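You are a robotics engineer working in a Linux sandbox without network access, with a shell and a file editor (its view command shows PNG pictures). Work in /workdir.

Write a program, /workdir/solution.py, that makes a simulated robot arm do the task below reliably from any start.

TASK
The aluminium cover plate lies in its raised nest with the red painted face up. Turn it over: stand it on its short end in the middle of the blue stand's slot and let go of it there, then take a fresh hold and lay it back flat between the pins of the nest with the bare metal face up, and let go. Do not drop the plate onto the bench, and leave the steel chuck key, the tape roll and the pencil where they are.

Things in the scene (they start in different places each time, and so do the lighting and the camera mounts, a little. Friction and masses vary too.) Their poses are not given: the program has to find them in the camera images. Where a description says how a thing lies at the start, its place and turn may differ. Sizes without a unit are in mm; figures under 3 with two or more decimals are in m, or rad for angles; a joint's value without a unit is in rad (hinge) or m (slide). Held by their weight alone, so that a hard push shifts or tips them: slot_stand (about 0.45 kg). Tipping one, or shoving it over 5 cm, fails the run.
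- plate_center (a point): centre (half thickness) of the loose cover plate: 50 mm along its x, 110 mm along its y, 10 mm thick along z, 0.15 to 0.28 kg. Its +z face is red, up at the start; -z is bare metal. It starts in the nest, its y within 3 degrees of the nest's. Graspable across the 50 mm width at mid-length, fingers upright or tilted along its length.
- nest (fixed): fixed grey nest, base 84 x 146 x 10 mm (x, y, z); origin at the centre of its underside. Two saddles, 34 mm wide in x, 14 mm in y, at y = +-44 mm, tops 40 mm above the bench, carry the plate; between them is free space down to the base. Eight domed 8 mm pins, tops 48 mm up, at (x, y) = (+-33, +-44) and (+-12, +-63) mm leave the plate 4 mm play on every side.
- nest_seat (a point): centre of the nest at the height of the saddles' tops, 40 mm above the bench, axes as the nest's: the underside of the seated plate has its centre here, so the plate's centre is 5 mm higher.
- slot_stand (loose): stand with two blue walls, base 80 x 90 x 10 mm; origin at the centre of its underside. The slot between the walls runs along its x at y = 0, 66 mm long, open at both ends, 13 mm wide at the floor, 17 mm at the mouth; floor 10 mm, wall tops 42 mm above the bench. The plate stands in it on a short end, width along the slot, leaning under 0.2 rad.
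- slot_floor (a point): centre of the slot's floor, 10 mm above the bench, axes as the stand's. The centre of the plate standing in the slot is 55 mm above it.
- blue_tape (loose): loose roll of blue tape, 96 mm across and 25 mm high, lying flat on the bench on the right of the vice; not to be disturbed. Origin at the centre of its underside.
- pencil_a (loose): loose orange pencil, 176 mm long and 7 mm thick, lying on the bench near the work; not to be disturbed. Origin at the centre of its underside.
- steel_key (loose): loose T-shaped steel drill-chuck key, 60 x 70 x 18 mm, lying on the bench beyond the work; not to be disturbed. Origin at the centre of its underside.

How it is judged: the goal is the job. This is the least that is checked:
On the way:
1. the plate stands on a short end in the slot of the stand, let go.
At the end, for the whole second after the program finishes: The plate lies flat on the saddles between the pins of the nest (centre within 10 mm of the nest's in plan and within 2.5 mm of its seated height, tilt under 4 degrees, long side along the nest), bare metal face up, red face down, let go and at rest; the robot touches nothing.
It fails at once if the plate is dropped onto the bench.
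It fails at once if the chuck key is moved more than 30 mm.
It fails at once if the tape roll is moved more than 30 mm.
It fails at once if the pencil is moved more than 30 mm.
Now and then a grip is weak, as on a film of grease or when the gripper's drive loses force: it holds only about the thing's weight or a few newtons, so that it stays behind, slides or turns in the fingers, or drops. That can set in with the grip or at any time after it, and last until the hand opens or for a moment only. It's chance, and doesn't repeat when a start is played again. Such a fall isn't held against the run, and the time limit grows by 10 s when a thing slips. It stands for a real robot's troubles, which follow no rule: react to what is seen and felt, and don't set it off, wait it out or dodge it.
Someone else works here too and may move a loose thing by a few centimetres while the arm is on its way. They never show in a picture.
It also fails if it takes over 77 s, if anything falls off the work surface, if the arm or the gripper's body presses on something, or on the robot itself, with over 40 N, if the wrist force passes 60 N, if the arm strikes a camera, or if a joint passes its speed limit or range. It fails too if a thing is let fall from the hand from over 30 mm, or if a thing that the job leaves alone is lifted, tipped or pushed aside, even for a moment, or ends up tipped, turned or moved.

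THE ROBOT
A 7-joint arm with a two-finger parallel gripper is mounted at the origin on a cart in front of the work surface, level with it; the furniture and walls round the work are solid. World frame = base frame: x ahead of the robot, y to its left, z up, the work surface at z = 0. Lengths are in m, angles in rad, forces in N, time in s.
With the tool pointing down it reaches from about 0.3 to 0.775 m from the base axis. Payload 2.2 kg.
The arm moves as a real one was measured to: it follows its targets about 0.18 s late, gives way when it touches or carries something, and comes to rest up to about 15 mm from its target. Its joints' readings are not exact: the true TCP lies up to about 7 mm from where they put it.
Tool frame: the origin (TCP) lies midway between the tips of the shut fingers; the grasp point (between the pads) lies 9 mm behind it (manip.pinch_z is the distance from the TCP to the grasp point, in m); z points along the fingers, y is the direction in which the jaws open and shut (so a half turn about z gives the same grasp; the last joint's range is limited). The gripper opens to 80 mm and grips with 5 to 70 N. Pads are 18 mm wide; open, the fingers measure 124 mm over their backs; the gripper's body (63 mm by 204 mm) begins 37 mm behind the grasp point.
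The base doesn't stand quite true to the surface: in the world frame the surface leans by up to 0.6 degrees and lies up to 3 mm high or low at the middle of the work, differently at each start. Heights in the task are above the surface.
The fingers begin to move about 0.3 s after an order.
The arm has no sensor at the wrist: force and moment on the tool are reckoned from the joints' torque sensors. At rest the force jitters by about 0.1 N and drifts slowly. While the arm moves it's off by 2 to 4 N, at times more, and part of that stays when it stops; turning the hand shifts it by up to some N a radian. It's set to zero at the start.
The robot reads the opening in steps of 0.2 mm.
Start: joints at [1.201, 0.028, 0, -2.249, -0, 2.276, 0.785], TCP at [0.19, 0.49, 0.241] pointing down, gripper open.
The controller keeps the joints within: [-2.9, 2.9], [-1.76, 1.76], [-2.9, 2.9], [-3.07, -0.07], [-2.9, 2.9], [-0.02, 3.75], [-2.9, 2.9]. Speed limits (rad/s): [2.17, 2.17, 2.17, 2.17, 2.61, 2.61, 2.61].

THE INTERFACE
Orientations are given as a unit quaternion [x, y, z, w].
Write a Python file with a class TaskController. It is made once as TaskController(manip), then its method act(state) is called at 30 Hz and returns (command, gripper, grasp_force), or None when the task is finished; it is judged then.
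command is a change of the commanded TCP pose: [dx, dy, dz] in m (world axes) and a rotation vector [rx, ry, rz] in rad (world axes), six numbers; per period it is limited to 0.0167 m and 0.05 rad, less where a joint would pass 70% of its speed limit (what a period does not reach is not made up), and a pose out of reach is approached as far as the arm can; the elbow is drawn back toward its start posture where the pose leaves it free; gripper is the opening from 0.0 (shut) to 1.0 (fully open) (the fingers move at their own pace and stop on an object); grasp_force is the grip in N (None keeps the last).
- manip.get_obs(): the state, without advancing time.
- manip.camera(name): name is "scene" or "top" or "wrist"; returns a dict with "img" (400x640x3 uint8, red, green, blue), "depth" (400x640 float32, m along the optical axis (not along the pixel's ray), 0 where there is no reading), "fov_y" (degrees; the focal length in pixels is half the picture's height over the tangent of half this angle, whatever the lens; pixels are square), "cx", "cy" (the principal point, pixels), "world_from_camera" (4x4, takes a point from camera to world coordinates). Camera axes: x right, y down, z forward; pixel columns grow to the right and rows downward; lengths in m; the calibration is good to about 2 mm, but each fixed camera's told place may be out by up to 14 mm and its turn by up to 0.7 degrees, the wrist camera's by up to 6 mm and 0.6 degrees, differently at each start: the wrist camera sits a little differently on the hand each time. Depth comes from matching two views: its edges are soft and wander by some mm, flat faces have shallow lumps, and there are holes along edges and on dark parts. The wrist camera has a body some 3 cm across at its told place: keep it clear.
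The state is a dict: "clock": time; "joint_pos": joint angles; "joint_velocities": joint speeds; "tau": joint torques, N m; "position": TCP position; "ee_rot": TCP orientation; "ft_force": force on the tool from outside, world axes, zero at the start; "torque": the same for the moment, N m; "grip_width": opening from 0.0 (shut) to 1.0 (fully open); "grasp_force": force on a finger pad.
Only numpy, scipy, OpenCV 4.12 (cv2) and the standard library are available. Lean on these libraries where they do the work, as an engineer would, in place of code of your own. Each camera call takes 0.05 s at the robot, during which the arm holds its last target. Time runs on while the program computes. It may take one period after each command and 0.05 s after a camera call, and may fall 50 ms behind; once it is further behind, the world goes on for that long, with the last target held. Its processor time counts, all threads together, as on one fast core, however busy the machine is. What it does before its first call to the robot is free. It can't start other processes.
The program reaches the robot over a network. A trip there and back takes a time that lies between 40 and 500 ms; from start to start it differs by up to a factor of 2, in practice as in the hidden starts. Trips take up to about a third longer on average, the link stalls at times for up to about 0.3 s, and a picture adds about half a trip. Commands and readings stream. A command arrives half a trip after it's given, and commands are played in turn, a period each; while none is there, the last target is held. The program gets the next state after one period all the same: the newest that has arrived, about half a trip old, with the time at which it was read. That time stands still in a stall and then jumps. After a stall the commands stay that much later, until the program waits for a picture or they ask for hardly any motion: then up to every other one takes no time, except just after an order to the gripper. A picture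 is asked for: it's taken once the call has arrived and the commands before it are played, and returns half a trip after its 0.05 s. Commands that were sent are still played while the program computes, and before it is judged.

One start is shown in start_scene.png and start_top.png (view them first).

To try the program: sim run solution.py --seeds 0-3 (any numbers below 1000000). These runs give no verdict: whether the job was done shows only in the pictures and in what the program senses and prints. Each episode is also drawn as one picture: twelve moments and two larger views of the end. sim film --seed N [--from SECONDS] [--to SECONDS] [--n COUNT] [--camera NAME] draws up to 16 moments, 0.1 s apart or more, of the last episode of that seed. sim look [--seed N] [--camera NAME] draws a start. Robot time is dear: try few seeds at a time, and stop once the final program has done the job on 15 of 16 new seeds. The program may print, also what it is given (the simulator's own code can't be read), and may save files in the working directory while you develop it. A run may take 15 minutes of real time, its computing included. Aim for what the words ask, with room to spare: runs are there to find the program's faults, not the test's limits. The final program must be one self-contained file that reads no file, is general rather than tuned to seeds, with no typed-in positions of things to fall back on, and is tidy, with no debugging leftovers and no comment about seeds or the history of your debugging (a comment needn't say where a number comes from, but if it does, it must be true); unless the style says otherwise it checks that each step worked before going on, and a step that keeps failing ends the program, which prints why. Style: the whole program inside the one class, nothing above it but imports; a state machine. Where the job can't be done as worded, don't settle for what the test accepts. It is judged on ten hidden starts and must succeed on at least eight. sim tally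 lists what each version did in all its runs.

View /workdir/start_scene.png

View /workdir/start_top.png

```bash
cd /workdir; ls -la; sim --help; sim run --help; sim film --help; sim look --help; nproc; python3 -c "import numpy,scipy,cv2;print(numpy.__version__,scipy.__version__,cv2.__version__)"
```

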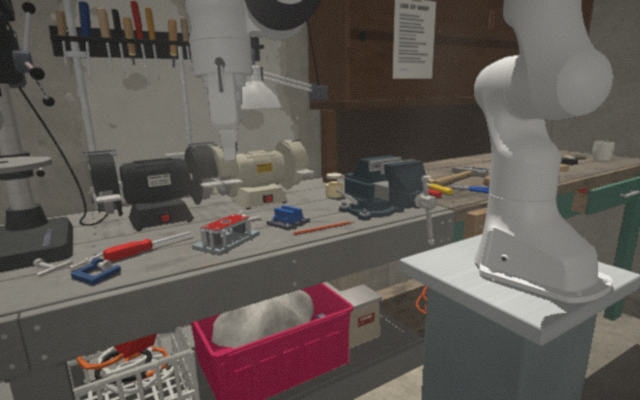

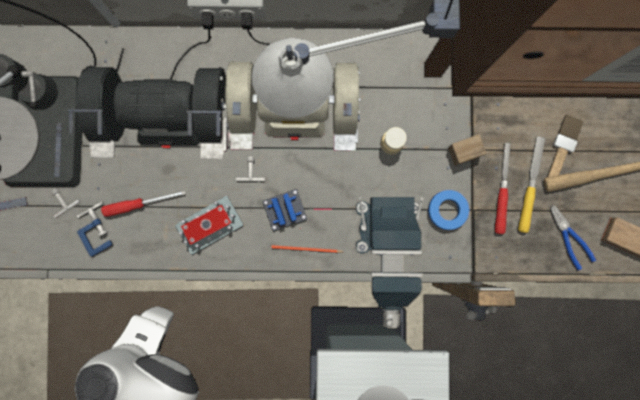

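```text
total 844
drwxr-xr-x  3 agent agent   4096 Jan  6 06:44 .
drwxr-xr-x 23 root  root    4096 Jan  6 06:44 ..
drwxr-xr-x  2 agent agent   4096 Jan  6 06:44 pics
-rw-r--r--  1 agent agent 418243 Jan  1  1970 start_scene.png
-rw-r--r--  1 agent agent 430024 Jan  1  1970 start_top.png
usage: sim [-h] {run,look,film,tally} ...

positional arguments:
  {run,look,film,tally}

options:
  -h, --help            show this help message and exit
usage: sim run [-h] [--seeds SEEDS] [--film] program

positional arguments:
  program

options:
  -h, --help     show this help message and exit
  --seeds SEEDS
  --film
usage: sim film [-h] [--seed SEED] [--from START] [--to STOP] [--n N]
                [--camera CAMERA]

options:
  -h, --help       show this help message and exit
  --seed SEED
  --from START
  --to STOP
  --n N
  --camera CAMERA
usage: sim look [-h] [--seed SEED] [--camera CAMERA]

options:
  -h, --help       show this help message and exit
  --seed SEED
  --camera CAMERA
4
2.3.5 1.16.1 4.12.0
```

```bash
cd /workdir; for s in 1 2 3 4 5 6; do sim look --seed $s --camera top; done; sim look --seed 1 --camera wrist; ls pics; 
mkdir -p d; cat > probe.py <<'E'
import numpy as np, pickle, time
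class TaskController:
    def __init__(s, manip):
        s.m=manip; s.n=0
        print([a for a in dir(manip) if not a.startswith('_')], manip.pinch_z)
    def act(s, st):
        if s.n==0:
            print(st)
            d={}
            for c in ('top','scene','wrist'):
                d[c]=s.m.camera(c); print(c,s.m.get_obs()['clock'],{k:v for k,v in d[c].items() if k not in('img','depth')})
            d['st']=st
            pickle.dump(d,open('d/p%d.pkl'%int(time.time()*1000),'wb'))
        s.n+=1
        if s.n>3: return None
        return np.zeros(6),1.0,None
E
sim run probe.py --seeds 0-3; ls d
```

```text
picture: /workdir/pics/look_1.png
picture: /workdir/pics/look_2.png
picture: /workdir/pics/look_3.png
picture: /workdir/pics/look_4.png
picture: /workdir/pics/look_5.png
picture: /workdir/pics/look_6.png
picture: /workdir/pics/look_7.png
look_1.png
look_2.png
look_3.png
look_4.png
look_5.png
look_6.png
look_7.png
seed 0: ran (2.16 s)
  peaks (forces smoothed over 0.04 s; joint_speed as a share of its limit): {'wrist_N': 0.06, 'joint_speed': 0.0}
  printed:
    ['MotionError', 'camera', 'get_obs', 'pinch_z'] 0.0088
    {'clock': 0.0, 'joint_pos': array([ 1.20089505e+00,  2.66691678e-02,  1.07447737e-04, -2.24793433e+00,
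           -9.05032784e-08,  2.27616389e+00,  7.85409254e-01]), 'joint_velocities': array([-0.00184234, -0.00047802, -0.00157033, -0.00035515,  0.00086063,
            0.00268425,  0.00031892]), 'tau': array([-8.44959184e-02, -2.90195841e+01, -2.61333124e-02,  2.06407392e+01,
            4.73696650e-01,  2.20394082e+00,  2.20660497e-01]), 'position': array([0.18988514, 0.48986754, 0.24202599]), 'ee_rot': array([ 8.25055689e-01,  5.65050884e-01,  6.42910396e-04, -4.42012279e-04]), 'ft_force': array([0., 0., 0.]), 'torque': array([-0.00156379, -0.00101152, -0.00235219]), 'grasp_force': 0.0, 'grip_width': 1.0002484472049689}
    top 0.1583 {'fov_y': 38.89937249781663, 'cx': 316.22147471011584, 'cy': 202.32504800383927, 'world_from_camera': array([[-0.00300357, -0.99799328,  0.0632486 ,  0.41801051],
           [-0.99998471,  0.00329118,  0.00444352,  0.16239806],
           [-0.00464277, -0.06323428, -0.99798791,  1.37679321],
           [ 0.        ,  0.        ,  0.        ,  1.        ]])}
    scene 0.375 {'fov_y': 54.68355604131785, 'cx': 312.8251206223506, 'cy': 200.2460866496846, 'world_from_camera': array([[-0.53775803, -0.18930753,  0.82157103, -0.42078434],
           [-0.84239091,  0.16058135, -0.51438427,  0.68051329],
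           [-0.03455217, -0.96869824, -0.24582486,  0.31918805],
           [ 0.        ,  0.        ,  0.        ,  1.        ]])}
    wrist 0.5833 {'fov_y': 51.446524970347376, 'cx': 312.3871887000626, 'cy': 196.7569230989231, 'world_from_camera': array([[ 9.32459634e-01, -3.40859339e-01, -1.19724440e-01,
             2.30264038e-01],
           [-3.61273268e-01, -8.80509456e-01, -3.06895297e-01,
             5.49937977e-01],
           [-8.10373670e-04,  3.29420717e-01, -9.44182893e-01,
             3.34803930e-01],
           [ 0.00000000e+00,  0.00000000e+00,  0.00000000e+00,
             1.00000000e+00]])}
seed 1: ran (2.15 s)
  peaks (forces smoothed over 0.04 s; joint_speed as a share of its limit): {'wrist_N': 0.04, 'joint_speed': 0.0}
  printed:
    ['MotionError', 'camera', 'get_obs', 'pinch_z'] 0.0088
    {'clock': 0.0, 'joint_pos': array([ 1.20090086e+00,  2.66786014e-02,  1.01171647e-04, -2.24793842e+00,
            1.40793305e-06,  2.27617967e+00,  7.85397637e-01]), 'joint_velocities': array([-1.57913683e-03, -1.64736501e-05,  2.17321757e-03,  1.23821991e-03,
            1.33715025e-03,  1.10479532e-03,  6.71430177e-04]), 'tau': array([ -0.24824965, -28.80519157,  -0.17695425,  20.75625759,
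             0.498504  ,   2.22800806,   0.2201322 ]), 'position': array([0.18988557, 0.48986838, 0.24202065]), 'ee_rot': array([ 8.25052811e-01,  5.65055085e-01,  6.43566599e-04, -4.43046981e-04]), 'ft_force': array([0., 0., 0.]), 'torque': array([ 0.00232116, -0.00531071,  0.00157123]), 'grasp_force': 0.0, 'grip_width': 1.0002484472049689}
    top 0.1667 {'fov_y': 38.89937249781663, 'cx': 316.22147471011584, 'cy': 202.32504800383927, 'world_from_camera': array([[-1.90089711e-02, -9.99329481e-01,  3.12929348e-02,
             4.18942136e-01],
           [-9.99818542e-01,  1.89607763e-02, -1.83616450e-03,
             1.63136810e-01],
           [ 1.24159498e-03, -3.13221601e-02, -9.99508570e-01,
             1.36367215e+00],
           [ 0.00000000e+00,  0.00000000e+00,  0.00000000e+00,
             1.00000000e+00]])}
    scene 0.3583 {'fov_y': 54.68355604131785, 'cx': 312.8251206223506, 'cy': 200.2460866496846, 'world_from_camera': array([[-0.50901407, -0.21161264,  0.83434092, -0.39862697],
           [-0.8607487 ,  0.12969001, -0.49223183,  0.70317298],
           [-0.0040432 , -0.96871079, -0.24815934,  0.31532915],
           [ 0.        ,  0.        ,  0.        ,  1.        ]])}
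    wrist 0.625 {'fov_y': 51.446524970347376, 'cx': 312.3871887000626, 'cy': 196.7569230989231, 'world_from_camera': array([[ 9.32460175e-01, -3.40857725e-01, -1.19724824e-01,
             2.30265470e-01],
           [-3.61271871e-01, -8.80509329e-01, -3.06897307e-01,
             5.49937853e-01],
           [-8.10506429e-04,  3.29422728e-01, -9.44182191e-01,
             3.34802685e-01],
           [ 0.00000000e+00,  0.00000000e+00,  0.00000000e+00,
             1.00000000e+00]])}
seed 2: ran (2.33 s)
  peaks (forces smoothed over 0.04 s; joint_speed as a share of its limit): {'wrist_N': 0.04, 'joint_speed': 0.0}
  printed:
    ['MotionError', 'camera', 'get_obs', 'pinch_z'] 0.0088
    {'clock': 0.0, 'joint_pos': array([ 1.20090876e+00,  2.66734143e-02,  9.74951264e-05, -2.24793534e+00,
           -4.97712563e-06,  2.27618378e+00,  7.85401543e-01]), 'joint_velocities': array([ 0.00116224,  0.00098093,  0.00112609, -0.00153558,  0.00067104,
            0.00046066,  0.00026953]), 'tau': array([-4.36164863e-02, -2.90613523e+01, -8.36566015e-03,  2.06196708e+01,
            4.78559299e-01,  2.20182092e+00,  1.96628171e-01]), 'position': array([0.18988511, 0.48987137, 0.24202507]), 'ee_rot': array([ 8.25051549e-01,  5.65056919e-01,  6.50073115e-04, -4.44499210e-04]), 'ft_force': array([0., 0., 0.]), 'torque': array([ 0.00058458,  0.00304978, -0.00166102]), 'grasp_force': 0.0, 'grip_width': 1.0002484472049689}
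    top 0.2583 {'fov_y': 38.89937249781663, 'cx': 316.22147471011584, 'cy': 202.32504800383927, 'world_from_camera': array([[-0.03064908, -0.99730365,  0.06667879,  0.39847538],
           [-0.99943422,  0.03150235,  0.01178297,  0.14132224],
           [-0.01385174, -0.06627993, -0.99770492,  1.40020869],
           [ 0.        ,  0.        ,  0.        ,  1.        ]])}
    scene 0.5 {'fov_y': 54.68355604131785, 'cx': 312.8251206223506, 'cy': 200.2460866496846, 'world_from_camera': array([[-0.51947811, -0.20963938,  0.82836817, -0.42862284],
           [-0.85442127,  0.13916393, -0.50059734,  0.68624429],
           [-0.01033406, -0.96782474, -0.25141296,  0.31557317],
           [ 0.        ,  0.        ,  0.        ,  1.        ]])}
    wrist 0.7583 {'fov_y': 51.446524970347376, 'cx': 312.3871887000626, 'cy': 196.7569230989231, 'world_from_camera': array([[ 9.32457576e-01, -3.40864405e-01, -1.19726049e-01,
             2.30277117e-01],
           [-3.61278580e-01, -8.80507599e-01, -3.06894371e-01,
             5.49932978e-01],
           [-8.10329260e-04,  3.29420438e-01, -9.44182990e-01,
             3.34807328e-01],
           [ 0.00000000e+00,  0.00000000e+00,  0.00000000e+00,
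             1.00000000e+00]])}
seed 3: ran (2.39 s)
  peaks (forces smoothed over 0.04 s; joint_speed as a share of its limit): {'wrist_N': 0.04, 'joint_speed': 0.0}
  printed:
    ['MotionError', 'camera', 'get_obs', 'pinch_z'] 0.0088
    {'clock': 0.0, 'joint_pos': array([ 1.20090004e+00,  2.66720628e-02,  5.64794054e-05, -2.24793687e+00,
            9.62678727e-06,  2.27617650e+00,  7.85403524e-01]), 'joint_velocities': array([ 0.00027352,  0.00144469, -0.00025896, -0.00121845, -0.00055835,
           -0.00174547,  0.00030032]), 'tau': array([  0.24932044, -29.03268137,   0.2680242 ,  20.60776545,
             0.47557728,   2.21558885,   0.22417592]), 'position': array([0.18990731, 0.48986053, 0.24202448]), 'ee_rot': array([ 8.25068829e-01,  5.65031692e-01,  6.44173085e-04, -4.46515566e-04]), 'ft_force': array([0., 0., 0.]), 'torque': array([-0.00154483, -0.0021476 , -0.00328405]), 'grasp_force': 0.0, 'grip_width': 1.0002484472049689}
    top 0.225 {'fov_y': 38.89937249781663, 'cx': 316.22147471011584, 'cy': 202.32504800383927, 'world_from_camera': array([[-1.22000829e-02, -9.98294078e-01,  5.70972135e-02,
             4.01433840e-01],
           [-9.99924277e-01,  1.22721981e-02,  9.12542948e-04,
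             1.47102382e-01],
           [-1.61169454e-03, -5.70817569e-02, -9.98368206e-01,
             1.39107371e+00],
           [ 0.00000000e+00,  0.00000000e+00,  0.00000000e+00,
             1.00000000e+00]])}
    scene 0.4917 {'fov_y': 54.68355604131785, 'cx': 312.8251206223506, 'cy': 200.2460866496846, 'world_from_camera': array([[-0.50280704, -0.20424448,  0.83992218, -0.41902091],
           [-0.86421851,  0.09894274, -0.4932917 ,  0.70100805],
           [ 0.0176479 , -0.97390684, -0.22626097,  0.30914135],
           [ 0.        ,  0.        ,  0.        ,  1.        ]])}
    wrist 0.8167 {'fov_y': 51.446524970347376, 'cx': 312.3871887000626, 'cy': 196.7569230989231, 'world_from_camera': array([[ 9.32443747e-01, -3.40898431e-01, -1.19736876e-01,
             2.30290947e-01],
           [-3.61314274e-01, -8.80494421e-01, -3.06890159e-01,
             5.49925657e-01],
           [-8.09277176e-04,  3.29420452e-01, -9.44182986e-01,
             3.34804045e-01],
           [ 0.00000000e+00,  0.00000000e+00,  0.00000000e+00,
             1.00000000e+00]])}
seed 0 drawn, picture: /workdir/pics/film_4_0.png
seed 1 drawn, picture: /workdir/pics/film_4_1.png
seed 2 drawn, picture: /workdir/pics/film_4_2.png
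seed 3 drawn, picture: /workdir/pics/film_4_3.png
4 run
p1799217928867.pkl
p1799217928949.pkl
p1799217929318.pkl
p1799217930279.pkl
```

```bash
cd /workdir; cat > m.py <<'E'
import cv2,numpy as np,pickle,glob
ims=[cv2.imread(f'pics/look_{i}.png') for i in range(1,7)]
print(ims[0].shape)
cv2.imwrite('d/m.png',np.vstack([np.hstack(ims[i:i+2]) for i in (0,2,4)]))
d=pickle.load(open(sorted(glob.glob('d/p*.pkl'))[0],'rb'))
c=d['top'];
def pts(c):
    H,W=c['depth'].shape;f=H/2/np.tan(np.radians(c['fov_y'])/2)
    v,u=np.mgrid[:H,:W];z=c['depth']
    P=np.stack([(u-c['cx'])/f*z,(v-c['cy'])/f*z,z],-1)
    return P@c['world_from_camera'][:3,:3].T+c['world_from_camera'][:3,3]
P=pts(c);h=cv2.applyColorMap(np.clip((P[...,2]+.02)/.3*255,0,255).astype('u1'),cv2.COLORMAP_TURBO);h[c['depth']==0]=0
cv2.imwrite('d/h.png',cv2.resize(np.vstack([c['img'][...,::-1],h]),None,fx=2,fy=2))
for (u,v) in [(210,225),(285,210),(300,270),(200,140),(290,130),(365,225),(393,140),(290,60),(130,208)]: print(u,v,P[v,u].round(3))
E
python3 m.py
```

View /workdir/d/m.png

View /workdir/d/h.png

View /workdir/pics/film_4_0.png

View /workdir/pics/look_7.png

```text
(400, 640, 3)
210 225 [0.412 0.417 0.002]
285 210 [ 0.445  0.237 -0.01 ]
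300 270 [0.419 0.163 1.364]
200 140 [0.603 0.419 0.098]
290 130 [ 0.639  0.221 -0.005]
365 225 [0.406 0.057 0.149]
393 140 [ 0.61  -0.029 -0.007]
290 60 [0.707 0.204 0.354]
130 208 [ 0.457  0.61  -0.002]
```

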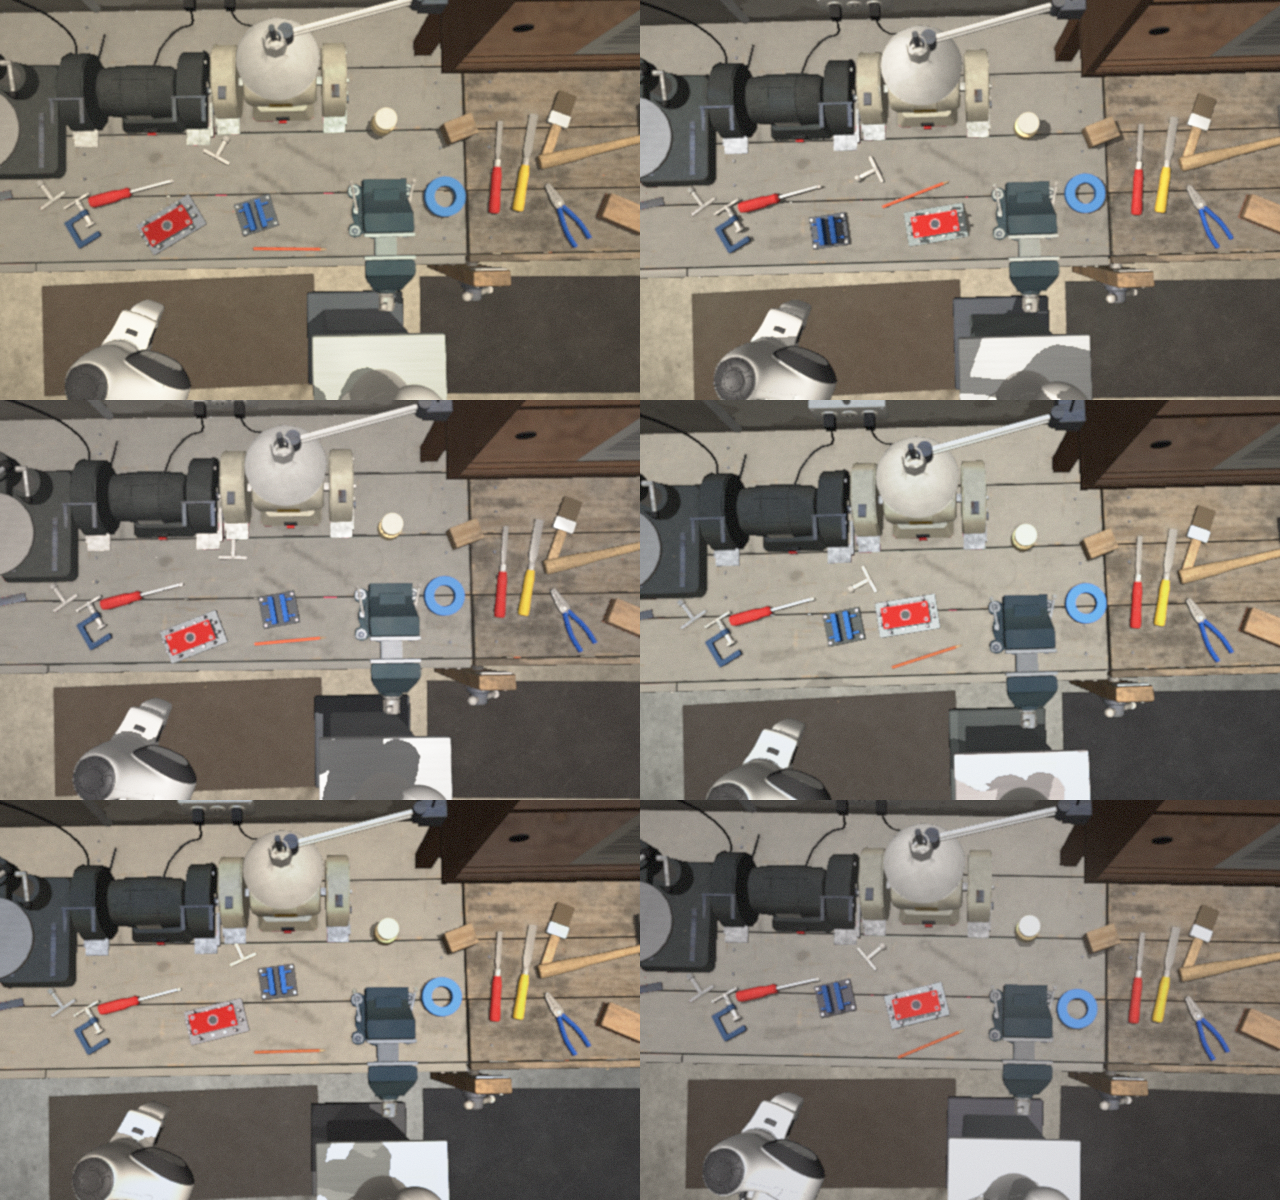

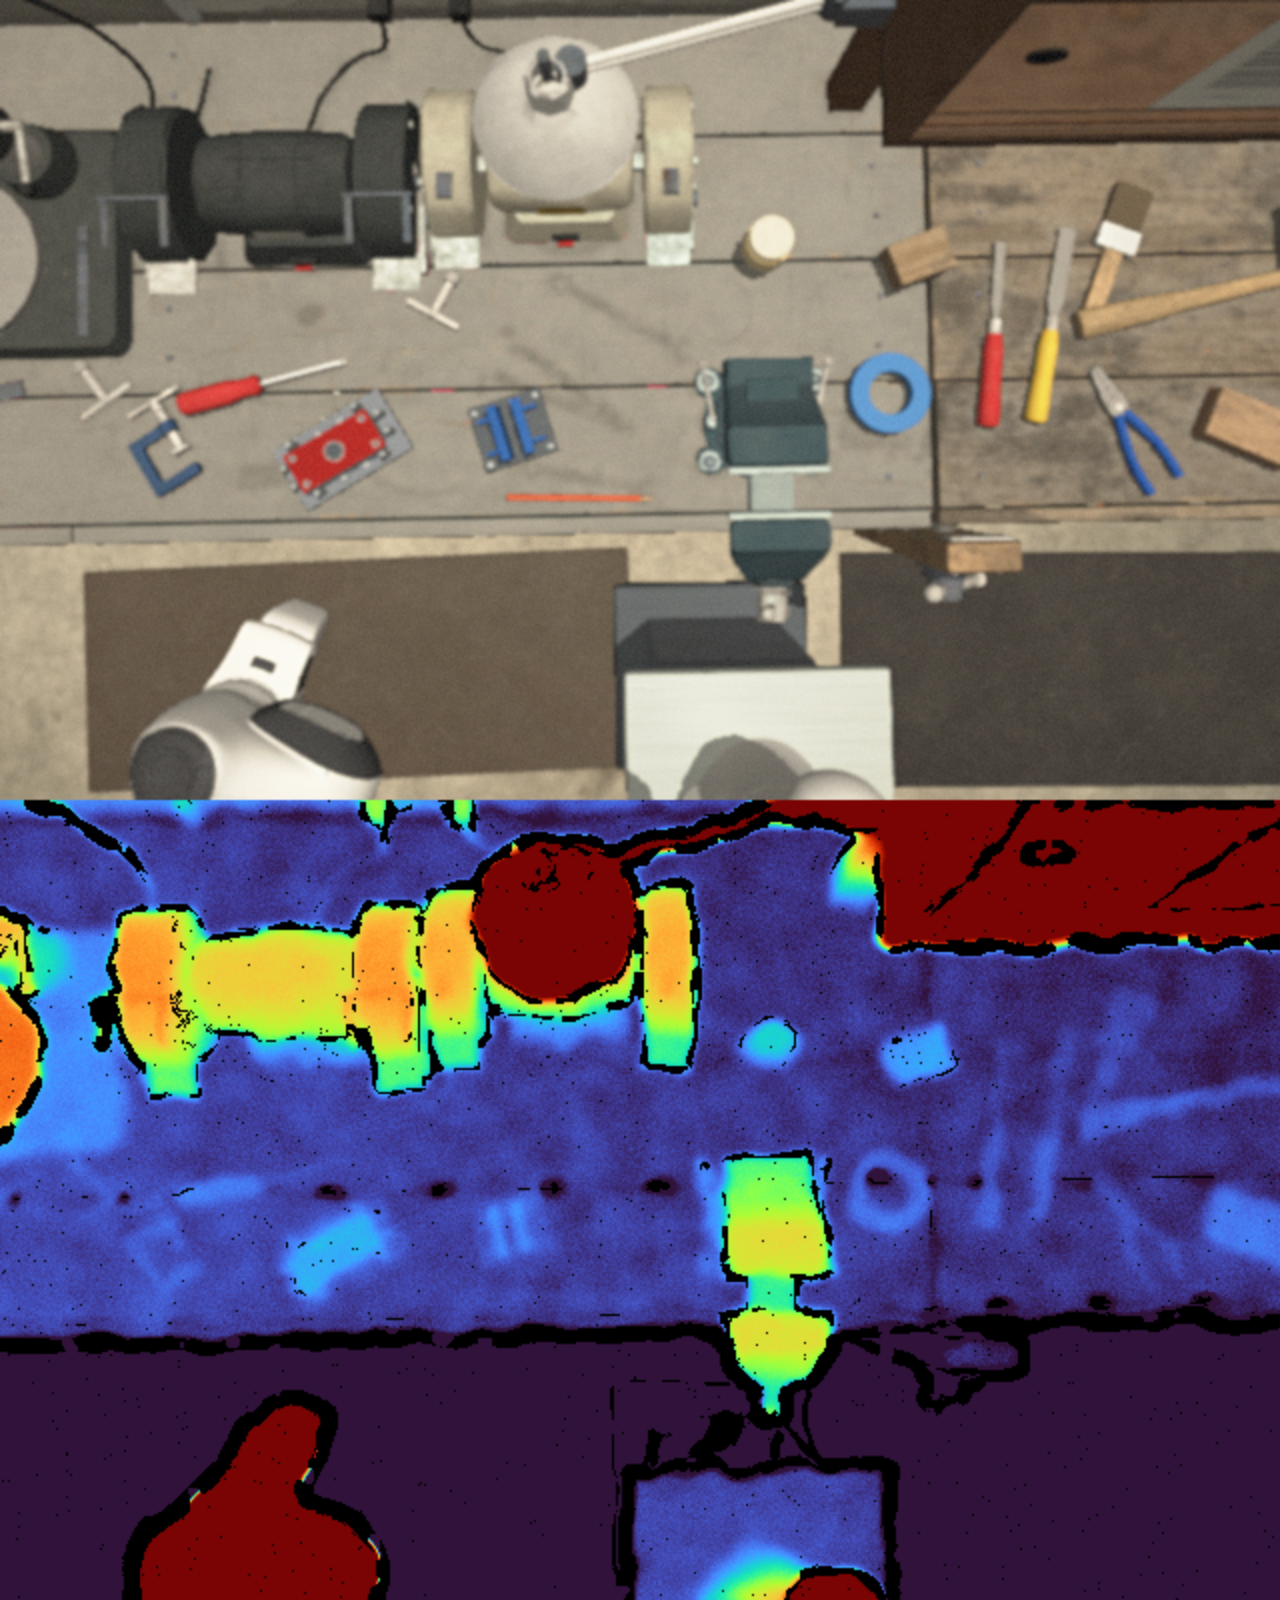

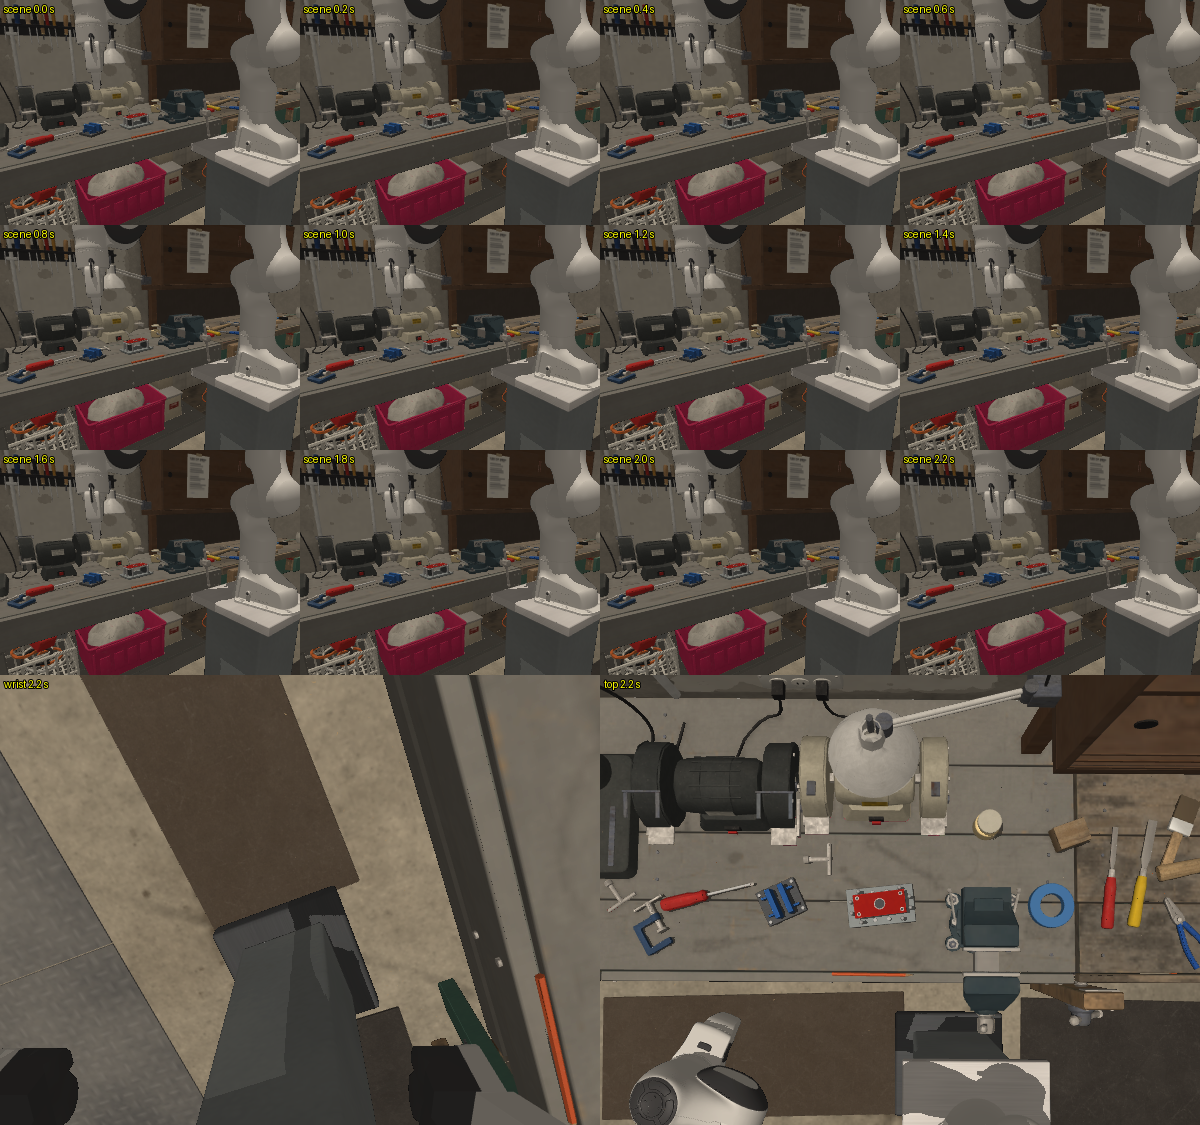

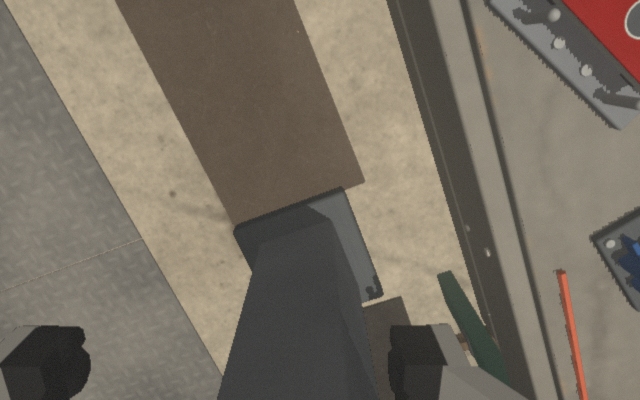

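```bash
cd /workdir; cat > k.py <<'E'
import numpy as np,pickle,glob,cv2
from scipy.spatial.transform import Rotation as Ro
np.set_printoptions(precision=4,suppress=True,linewidth=150)
A=[0,0,0,.0825,-.0825,0,.088];D=[.333,0,.316,0,.384,0,0];AL=np.pi/2*np.array([0,-1,1,1,-1,1,1])
def fk(q):
    T=np.eye(4);F=[]
    for a,d,al,t in zip(A,D,AL,q):
        ca,sa,c,s=np.cos(al),np.sin(al),np.cos(t),np.sin(t)
        T=T@np.array([[c,-s,0,a],[s*ca,c*ca,-sa,-d*sa],[s*sa,c*sa,ca,d*ca],[0,0,0,1]]);F.append(T)
    E=np.eye(4);E[:3,:3]=Ro.from_euler('z',-np.pi/4).as_matrix();E[2,3]=.107+.1122
    return F,T@E
Q0=np.array([1.201,0.028,0,-2.249,0,2.276,.785])
def ik(p,R,q=None):
    q=Q0.copy() if q is None else q.copy()
    for i in range(400):
        F,T=fk(q);e=np.r_[p-T[:3,3],Ro.from_matrix(R@T[:3,:3].T).as_rotvec()]
        J=np.array([np.r_[np.cross(f[:3,2],T[:3,3]-f[:3,3]),f[:3,2]] for f in F]).T
        Jp=J.T@np.linalg.inv(J@J.T+1e-5*np.eye(6))
        e*=min(1,.1/(np.linalg.norm(e)+1e-9))
        q+=Jp@e+.05*(np.eye(7)-Jp@J)@(Q0-q)
    return q
def tool(yaw,lean):
    return Ro.from_euler('z',yaw).as_matrix()@Ro.from_euler('x',-lean).as_matrix()@np.array([[0,1,0],[1,0,0],[0,0,-1.]])
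def pts(c):
    H,W=c['depth'].shape;f=H/2/np.tan(np.radians(c['fov_y'])/2)
    v,u=np.mgrid[:H,:W];z=c['depth']
    P=np.stack([(u-c['cx'])/f*z,(v-c['cy'])/f*z,z],-1)
    return P@c['world_from_camera'][:3,:3].T+c['world_from_camera'][:3,3]
if __name__=='__main__':
  for f in sorted(glob.glob('d/p1*.pkl')):
    d=pickle.load(open(f,'rb'));st=d['st']
    F,T=fk(st['joint_pos']);print(T[:3,3],st['position'])
    T[:3,3]=st['position'];T[:3,:3]=Ro.from_quat(st['ee_rot']).as_matrix()
    print(np.linalg.inv(T)@d['wrist']['world_from_camera'])
    P=pts(d['top']);ok=d['top']['depth']>0
    z=d['wrist']['depth'];print('wrist min',z[z>0].min(), z[350,30],z[350,430])
  for x in np.arange(.66,.18,-.02):
      row=[]
      for y in np.arange(.14,-.12,-.02):
          m=ok&(abs(P[...,0]-x)<.01)&(abs(P[...,1]-y)<.01)
          row.append('%4d'%(1000*P[m][:,2].max()) if m.any() else '   .')
      print('%.2f'%x,*row)
  print('    ',*['%4d'%round(y*1000) for y in np.arange(.14,-.12,-.02)])
  for y in (.2,.45):
    for yaw in (-.2,0,.5):
      for lean in (-45,45,60):
        q=ik(np.array([.43,y,.06]),tool(yaw,np.radians(lean)));F,T=fk(q)
        print(y,yaw,lean,q.round(2),'wrist',F[5][:3,3].round(3),'ax6',F[5][:3,2].round(2),'elb',F[3][:3,3].round(2))
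E
python3 k.py; for s in 7 8 9 10 11 12 13 14 15 16 17 18; do sim look --seed $s --camera top; done >/dev/null; python3 -c "
import cv2,numpy as np
ims=[cv2.imread(f'pics/look_{i}.png')[110:310,100:460] for i in range(8,20)]
cv2.imwrite('d/m.png',np.vstack([np.hstack(ims[i:i+3]) for i in (0,3,6,9)]))"
```

View /workdir/d/m.png

```text
[0.1899 0.4899 0.242 ] [0.1899 0.4899 0.242 ]
[[ 0.0002 -0.9437 -0.3309  0.0707]
 [ 1.      0.0004 -0.0007  0.0159]
 [ 0.0008 -0.3309  0.9437 -0.0927]
 [ 0.      0.      0.      1.    ]]
wrist min 0.07969398 0.09495324 0.09605026
[0.1899 0.4899 0.242 ] [0.1899 0.4899 0.242 ]
[[ 0.0002 -0.9437 -0.3309  0.0707]
 [ 1.      0.0004 -0.0007  0.016 ]
 [ 0.0008 -0.3309  0.9437 -0.0927]
 [ 0.      0.      0.      1.    ]]
wrist min 0.08319823 0.09860331 0.09809365
[0.1899 0.4899 0.242 ] [0.1899 0.4899 0.242 ]
[[ 0.0002 -0.9437 -0.3309  0.0707]
 [ 1.      0.0004 -0.0007  0.0159]
 [ 0.0008 -0.3309  0.9437 -0.0927]
 [ 0.      0.      0.      1.    ]]
wrist min 0.076494016 0.09034649 0.09284018
[0.1899 0.4899 0.242 ] [0.1899 0.4899 0.242 ]
[[ 0.0002 -0.9437 -0.3309  0.0707]
 [ 1.      0.0004 -0.0007  0.0159]
 [ 0.0008 -0.3309  0.9437 -0.0927]
 [ 0.      0.      0.      1.    ]]
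wrist min 0.07961356 0.09667024 0.09602942
0.66   15  160  159  148   35   13   17   87   89   86   39   15   14
0.64   13  113  114  118   32   18   15   62   87   77   16   13   10
0.62   15   14   12   18   17   17   15   15   26   25   12   15   15
0.60   15   15   15   15   19   13   17   14   11   13   11   14   12
0.58   13   16   16   14   13   16   16   16   15   12   12   15   12
0.56    9   15   13    9   11   12   13   14   15   14   13   15   14
0.54   17   14   12   13   25   28   27   29   20   53   51   44   17
0.52   31   13   13   12   42  105  115  121  122  119  115   56   39
0.50   36   15   10   10   47  108  123  137  138  131  114   62   32
0.48   35   17   13   13   42  132  137  141  142  137  125   63   15
0.46   21   15   14   16   46  166  166  161  166  163  157   43   33
0.44   17   17   16   21   42  175  174  174  174  172  172  122   46
0.42   17   16   17   19   29  171  174  174  172  174  173  119   50
0.40   18   17   16   19   28  167  171  168  166  172  169   58   37
0.38   18   14   14   17   15   39   99  110  109  101   55   54   40
0.36   19   15   13   13   11  168  176  176  169  119   51   27   21
0.34   16   11    8    9    6  170  175  178  177  174  170   40   31
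0.32  -15  -33  -25  -24  -41  174  175  175  175  175  173    .   31
0.30    .    .    .    . -216  166  163  162  165  165  151    .    .
0.28    .    .    .    .    . -457  134  134  134  127    .    9  -59
0.26    .    .    .    .    . -656   91  112   94    .    .    . -154
0.24 -809 -811 -790 -774 -782 -801  135  132   93    .    .    . -215
0.22 -820 -820 -805 -803 -808 -821 -829   88   63    .    .    .    .
0.20 -814 -807 -803 -796 -807 -814 -821 -822  -17  -90    .    .    .
      140  120  100   80   60   40   20    0  -20  -40  -60  -80 -100
0.2 -0.2 -45 [ 0.69  0.36 -0.4  -2.48  1.75  2.34 -1.85] wrist [0.368 0.11  0.269] ax6 [-0.93 -0.16 -0.34] elb [0.16 0.09 0.6 ]
0.2 -0.2 45 [ 0.9   0.59 -0.29 -2.02 -0.38  1.96  0.29] wrist [0.409 0.307 0.27 ] ax6 [ 0.79 -0.5   0.34] elb [0.17 0.18 0.55]
0.2 -0.2 60 [ 0.96  0.75 -0.29 -1.84 -0.42  1.69  0.31] wrist [0.42  0.356 0.237] ax6 [ 0.83 -0.4   0.4 ] elb [0.18 0.21 0.51]
0.2 0 -45 [ 0.52  0.37 -0.28 -2.42  1.51  2.29 -1.85] wrist [0.387 0.099 0.269] ax6 [-0.88 -0.34 -0.34] elb [0.17 0.08 0.6 ]
0.2 0 45 [ 0.95  0.55 -0.3  -2.11 -0.51  2.06  0.24] wrist [0.384 0.302 0.268] ax6 [ 0.85 -0.37  0.37] elb [0.16 0.17 0.56]
0.2 0 60 [ 1.02  0.7  -0.32 -1.95 -0.55  1.81  0.28] wrist [0.387 0.351 0.236] ax6 [ 0.87 -0.24  0.42] elb [0.16 0.21 0.52]
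0.2 0.5 -45 [ 0.21  0.45 -0.01 -2.25  0.95  2.15 -1.85] wrist [0.441 0.091 0.269] ax6 [-0.6  -0.72 -0.34] elb [0.21 0.04 0.58]
0.2 0.5 45 [ 1.02  0.45 -0.36 -2.32 -0.92  2.33  0.19] wrist [0.337 0.267 0.266] ax6 [0.92 0.05 0.4 ] elb [0.13 0.16 0.58]
0.2 0.5 60 [ 1.14  0.57 -0.37 -2.24 -0.97  2.11  0.3 ] wrist [0.322 0.313 0.237] ax6 [0.89 0.22 0.4 ] elb [0.13 0.2  0.56]
0.45 -0.2 -45 [ 0.01  0.87  0.56 -2.17 -0.82  3.48  0.57] wrist [0.369 0.242 0.154] ax6 [ 0.93 -0.34 -0.15] elb [0.29 0.05 0.48]
0.45 -0.2 45 [ 1.01  1.12 -0.15 -1.   -0.2   1.4   0.35] wrist [0.413 0.554 0.271] ax6 [ 0.83 -0.47  0.3 ] elb [0.18 0.26 0.4 ]
0.45 -0.2 60 [ 5.01 -2.24 -3.3   1.98 -1.02  0.7  -0.84] wrist [-0.098  0.196  0.462] ax6 [ 0.77 -0.57  0.29] elb [-0.04  0.19  0.07]
0.45 0 -45 [ 0.87  0.58 -0.14 -2.06  1.74  2.53 -1.58] wrist [0.368 0.339 0.259] ax6 [-0.71 -0.49 -0.49] elb [0.16 0.18 0.55]
0.45 0 45 [ 1.06  1.03 -0.17 -1.17 -0.29  1.54  0.23] wrist [0.384 0.552 0.268] ax6 [ 0.85 -0.37  0.37] elb [0.16 0.27 0.43]
0.45 0 60 [ 1.13  1.47 -0.42 -0.5  -0.19  1.08  0.08] wrist [0.373 0.606 0.228] ax6 [ 0.76 -0.32  0.56] elb [0.17 0.28 0.29]
0.45 0.5 -45 [-0.27  1.02  0.95 -2.    0.02  2.67 -0.9 ] wrist [0.424 0.278 0.222] ax6 [ 0.24 -0.67 -0.7 ] elb [ 0.3  -0.01  0.46]
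0.45 0.5 45 [ 1.17  0.84 -0.21 -1.56 -0.56  1.92  0.03] wrist [0.325 0.517 0.26 ] ax6 [ 0.87 -0.07  0.48] elb [0.13 0.26 0.48]
0.45 0.5 60 [ 1.26  1.   -0.27 -1.39 -0.62  1.68  0.05] wrist [0.303 0.56  0.226] ax6 [0.81 0.06 0.58] elb [0.11 0.29 0.44]
```

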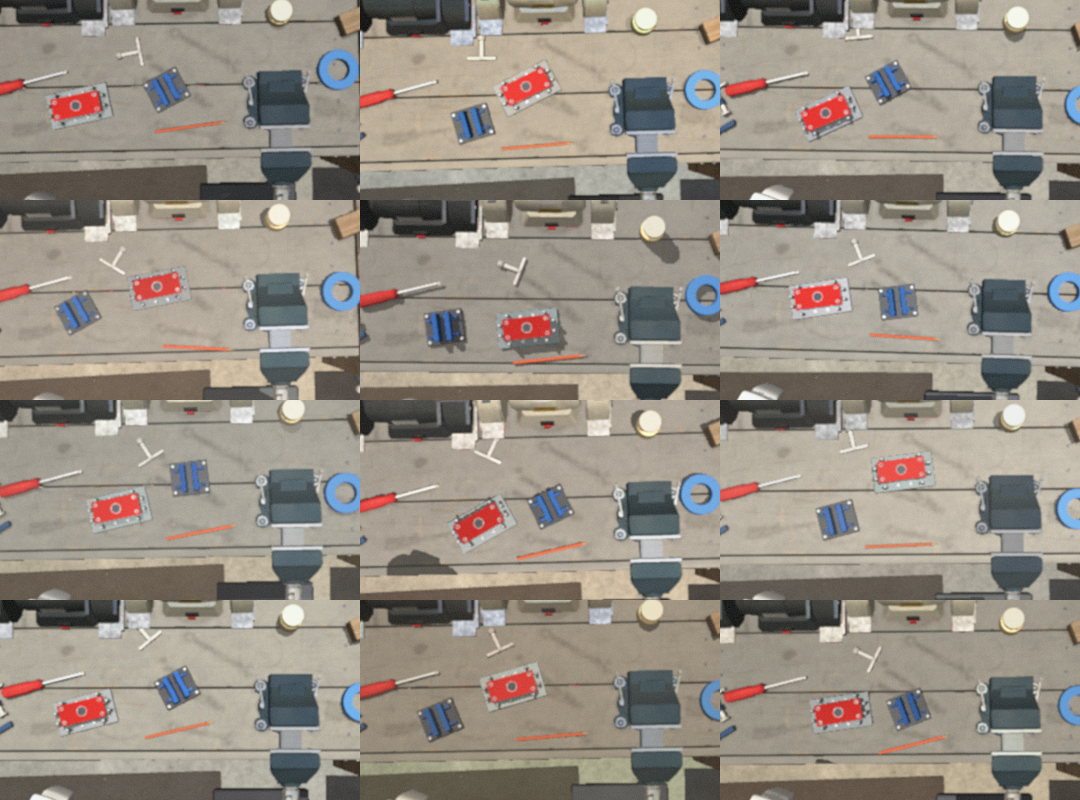

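```bash
cd /workdir; cat > probe2.py <<'E'
import numpy as np, pickle, time, cv2
from scipy.spatial.transform import Rotation as Ro
np.set_printoptions(precision=4,suppress=True,linewidth=150)
def tool(yaw,lean):
    return Ro.from_euler('z',yaw).as_matrix()@Ro.from_euler('x',-lean).as_matrix()@np.array([[0,1,0],[1,0,0],[0,0,-1.]])
def onz(c,uv,z):
    f=200/np.tan(np.radians(c['fov_y'])/2);T=c['world_from_camera']
    d=np.c_[(uv[:,0]-c['cx'])/f,(uv[:,1]-c['cy'])/f,np.ones(len(uv))]@T[:3,:3].T
    return T[:3,3]+d*((z-T[2,3])/d[:,2:3])
class TaskController:
    def __init__(s, manip):
        s.m=manip; s.g=s.run(); s.log=[];s.pics=[];s.w=1.
    def act(s, st):
        s.st=st
        try: c=next(s.g)
        except StopIteration:
            pickle.dump((s.log,s.pics),open('d/q%d.pkl'%int(time.time()*1000),'wb'));return None
        s.p=s.p+c[:3];s.R=Ro.from_rotvec(c[3:]).as_matrix()@s.R
        s.log.append((st,s.p,s.R))
        return c,s.w,None
    def err(s,p,R): return np.r_[p-s.st['position'],Ro.from_matrix(R@Ro.from_quat(s.st['ee_rot']).as_matrix().T).as_rotvec()]
    def step(s,e,T):
        n=int(T*30);u=np.linspace(0,1,n+1);u=u**3*(10-15*u+6*u*u)
        for d in np.diff(u): yield e*d
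    def wait(s,T):
        for i in range(int(T*30)): yield np.zeros(6)
    def move(s,p,R,k=2):
        e=s.err(p,R)
        yield from s.step(e,max(.5,np.linalg.norm(e[:3])/.2,np.linalg.norm(e[3:])/.6))
        for i in range(k+1):
            yield from s.wait(.6)
            e=s.err(p,R);print('%.1f'%s.st['clock'],e*1000,s.st['ft_force'].round(1))
            if i<k: yield from s.step(e,.2)
        print(' q',s.st['joint_pos'].round(2))
    def pic(s,n,cam='wrist'):
        c=s.m.camera(cam);s.pics.append((n,c,s.m.get_obs()));return c
    def run(s):
        s.p=s.st['position'].copy();s.R=Ro.from_quat(s.st['ee_rot']).as_matrix()
        c=s.pic('top','top');s.pic('start');h=cv2.cvtColor(c['img'],cv2.COLOR_RGB2HSV)
        out=[]
        for m,z in ((((h[...,0]<6)|(h[...,0]>172))&(h[...,1]>140),.05),((h[...,0]>100)&(h[...,0]<120)&(h[...,1]>140)&(h[...,2]>80),.04)):
            m=m.astype('u1');m[:,:140]=0;m[:,340:]=0;m[:150]=0
            n,l,stt,_=cv2.connectedComponentsWithStats(cv2.morphologyEx(m,cv2.MORPH_CLOSE,np.ones((9,9))))
            i=1+np.argmax(stt[1:,4]);P=onz(c,np.argwhere(l==i)[:,::-1],z)
            r=cv2.minAreaRect(P[:,:2].astype('f4'));print(r)
            out.append((np.r_[r[0],z],np.radians((r[2]+30)%90-30)))
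        for name,(p,yaw) in zip(('nest','stand'),out):
            yield from s.move(np.r_[p[:2],.17]+[0,-.01,0],tool(yaw,0));s.pic(name+'V')
            R=tool(yaw,-np.pi/4)
            yield from s.move(p+[0,0,.03]-R[:,2]*.04,R);s.pic(name+'B');s.pic(name+'Bs','scene')
            yield from s.move(np.r_[p[:2],.15],tool(yaw,0),0)
            R=tool(yaw,np.pi/4)
            yield from s.move(p+[0,0,.06],R);s.pic(name+'A')
        for w in (.62,.3,0):
            s.w=w;yield from s.wait(1.);s.pic('w%g'%w)
E
sim run probe2.py --seeds 1,2 || sim run probe2.py --seeds 1-2
```

```text
seed 1: ran (32.81 s, 0.07 s of it while the program computed)
  peaks (forces smoothed over 0.04 s; joint_speed as a share of its limit): {'wrist_N': 1.81, 'joint_speed': 0.69}
  printed:
    ((0.41388997435569763, 0.5079981684684753), (0.049586858600378036, 0.10893581062555313), 29.74126625061035)
    ((0.43489065766334534, 0.3035118579864502), (0.0632416158914566, 0.0635126456618309), 16.481781005859375)
    2.5 [ 2.0544  3.3405 -1.0262  0.5029 17.424  26.857 ] [ 2.4  6.3 -1.3]
    3.2 [-0.6552  1.4002 -0.4713  5.1522  5.7211 -2.2992] [2.1 5.9 0.1]
    4.0 [-0.3583  0.2024 -0.1007  3.2199  3.4315 -3.3065] [ 1.7  6.9 -1.1]
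     q [ 0.89  0.47 -0.01 -1.82  0.    2.28 -0.43]
    6.2 [ -0.7069  -1.8386   3.5945  19.9744  -2.4791 -23.5749] [ 2.3  3.8 -3.9]
    7.0 [ -4.0389  -3.145   -1.8156 -10.6373  -9.8909  -6.3127] [ 5.4  4.6 -3.3]
    7.8 [-1.154  -2.727   1.8981 -6.1003 -5.3461 -1.6644] [ 4.3  3.6 -2.2]
     q [ 0.3   0.65  0.44 -1.89  0.84  2.41 -1.33]
    10.2 [  5.6357   4.3148  -0.0445 -39.8386  -1.7858 -18.0639] [3.3 4.6 0.1]
     q [ 0.87  0.49  0.01 -1.85  0.03  2.37 -0.46]
    12.1 [  0.744    1.6316  -1.5959  -7.4366 -11.3934   9.181 ] [1.3 7.  0.8]
    12.9 [ 0.5843  0.2677 -0.1406  3.0346  2.5433  1.8834] [0.2 8.9 1.6]
    13.7 [-0.8741  0.7186 -1.6133  5.614   9.4746  1.6636] [0.9 9.2 1.6]
     q [ 1.29  0.88 -0.29 -1.37 -0.45  1.76 -0.06]
    16.0 [-7.5188 -6.5946  2.9156 45.3066 17.7538 12.9568] [ 0.5  4.  -0.6]
    16.8 [-1.4589  0.6475  0.3365  0.9376 -2.1007  4.1445] [2.1 4.  0.2]
    17.5 [ 0.9362 -1.5021  0.7794 -5.5762 -3.8645  0.1971] [ 2.9  3.9 -0.1]
     q [ 0.73  0.15 -0.13 -2.3   0.04  2.45 -0.51]
    19.7 [11.268   6.7303 -4.555  23.4026  6.5586 -8.2466] [ 1.4  0.6 -3.8]
    20.5 [ 0.4779  0.8039 -0.3417  1.9192  0.4345  1.4142] [ 4.1  1.1 -3.3]
    21.3 [  0.1556  -1.3511  -1.8628 -11.078   -3.3662   3.9013] [ 3.9 -0.  -3.4]
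     q [ 0.18  0.37  0.18 -2.27  1.13  2.31 -1.65]
    23.7 [ -8.2376  -5.051    7.4743 -46.3192  -0.6532 -24.1266] [ 3.3  5.3 -0.4]
     q [ 0.6   0.23  0.   -2.28  0.07  2.54 -0.55]
    25.7 [  6.41     4.0104  -3.6835 -13.7612 -11.6623  10.6614] [ 2.4  8.1 -0. ]
    26.4 [ 1.1036  0.3329 -0.0869 -0.0659  2.2949  3.552 ] [1.6 6.8 0.3]
    27.3 [-0.6961  0.538  -1.5185  5.6337 10.7598  1.7538] [ 1.6  6.4 -0.7]
     q [ 1.05  0.54 -0.24 -1.97 -0.6   1.98  0.14]
seed 2: ran (34.03 s)
  peaks (forces smoothed over 0.04 s; joint_speed as a share of its limit): {'wrist_N': 1.22, 'joint_speed': 0.7}; upsets: ['slot_stand was moved 19 mm at 15.8 s']
  printed:
    ((0.4400106966495514, 0.21047218143939972), (0.05019932985305786, 0.11063796281814575), 7.68187141418457)
    ((0.43152621388435364, 0.467816561460495), (0.0643804520368576, 0.06573139876127243), 9.644365310668945)
    3.0 [ 5.0272  2.7031 -1.9757 16.3594  4.0527 18.0674] [ 0.8 -0.7 -1.1]
    3.8 [ 0.0924  0.6819 -0.0772  2.6228 -0.543   0.1584] [-0.3 -0.3  2.1]
    4.6 [-0.051  -0.2046 -0.1235 -0.1477 -0.1129 -0.7299] [2.2 0.1 3.4]
     q [ 0.59  0.05 -0.16 -2.44  0.01  2.49 -0.5 ]
    6.8 [ -0.1162  -0.3641   0.3771  31.0458  -3.9949 -11.6583] [ 1.4 -1.2 -0.4]
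    7.7 [-2.0265  0.2257 -0.7735  1.5775  1.7431  0.2859] [-0.8 -0.2 -1.7]
    8.5 [-1.3424 -1.7466 -1.0248 -8.9667 -1.3029  0.4233] [ 0.7 -0.8 -1.1]
     q [ 0.08  0.27  0.1  -2.4   1.16  2.28 -1.71]
    10.9 [ -8.3105  -3.8669   7.4967 -60.8707   4.8412 -20.5643] [ 1.  -1.4 -1.1]
     q [ 0.38  0.13  0.06 -2.43  0.09  2.59 -0.58]
    12.9 [ 10.7764   3.857   -3.1106 -15.6247  -9.4459   9.0969] [-1.2  0.1 -0.2]
    13.7 [ 0.6452  0.5366 -0.5129 -0.6916  7.3349  5.9309] [ 1.2  1.  -1.3]
    14.5 [-0.8719  0.6084 -1.3178  9.6184 15.4374  1.8138] [ 1.5  1.  -1.6]
     q [ 0.84  0.42 -0.17 -2.13 -0.67  1.99  0.21]
    16.7 [-1.036   4.9546 -1.3086 43.3262 20.0009  4.697 ] [ 0.2 -0.6 -0.4]
    17.5 [-1.2267 -0.5808 -0.4095  1.969  -0.1134  0.3892] [ 0.5 -0.2 -1.8]
    18.3 [-1.0629 -1.2913 -0.5086 -2.4257 -2.1424 -0.8637] [0.9 0.3 0.2]
     q [ 0.79  0.42  0.03 -1.89 -0.01  2.31 -0.13]
    20.6 [ -1.71    -2.607    2.7073  12.23    -8.8854 -20.709 ] [ 0.9 -0.2 -1.6]
    21.4 [ -1.644   -5.2844   0.9263 -11.2675  -2.0013  -1.933 ] [ 0.5 -0.2 -2. ]
    22.2 [ -2.5728  -2.6675   0.8871 -12.37    -0.6021   5.2175] [ 1.3  0.5 -0.4]
     q [ 0.11  0.6   0.63 -2.08  1.14  2.73 -1.4 ]
    24.8 [  7.536    8.6969  -1.096  -55.6324  -3.5671 -21.5505] [-0.6 -1.1  0.2]
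     q [ 0.83  0.42 -0.02 -1.96  0.07  2.42 -0.21]
    26.8 [  0.2645   0.2428   2.3049  -7.6598 -10.1866   9.8481] [-1.1 -0.8  0.5]
    27.6 [-0.5867 -1.3996 -1.1876 -2.0429  3.8779  4.837 ] [-0.3 -1.1  0. ]
    28.4 [-1.0733 -0.7214 -0.7275  2.8169  8.1102  3.7765] [0.4 0.2 0.4]
     q [ 1.15  0.96 -0.24 -1.21 -0.34  1.57  0.11]
seed 1 drawn, picture: /workdir/pics/film_6_1.png
seed 2 drawn, picture: /workdir/pics/film_6_2.png
2 run
```

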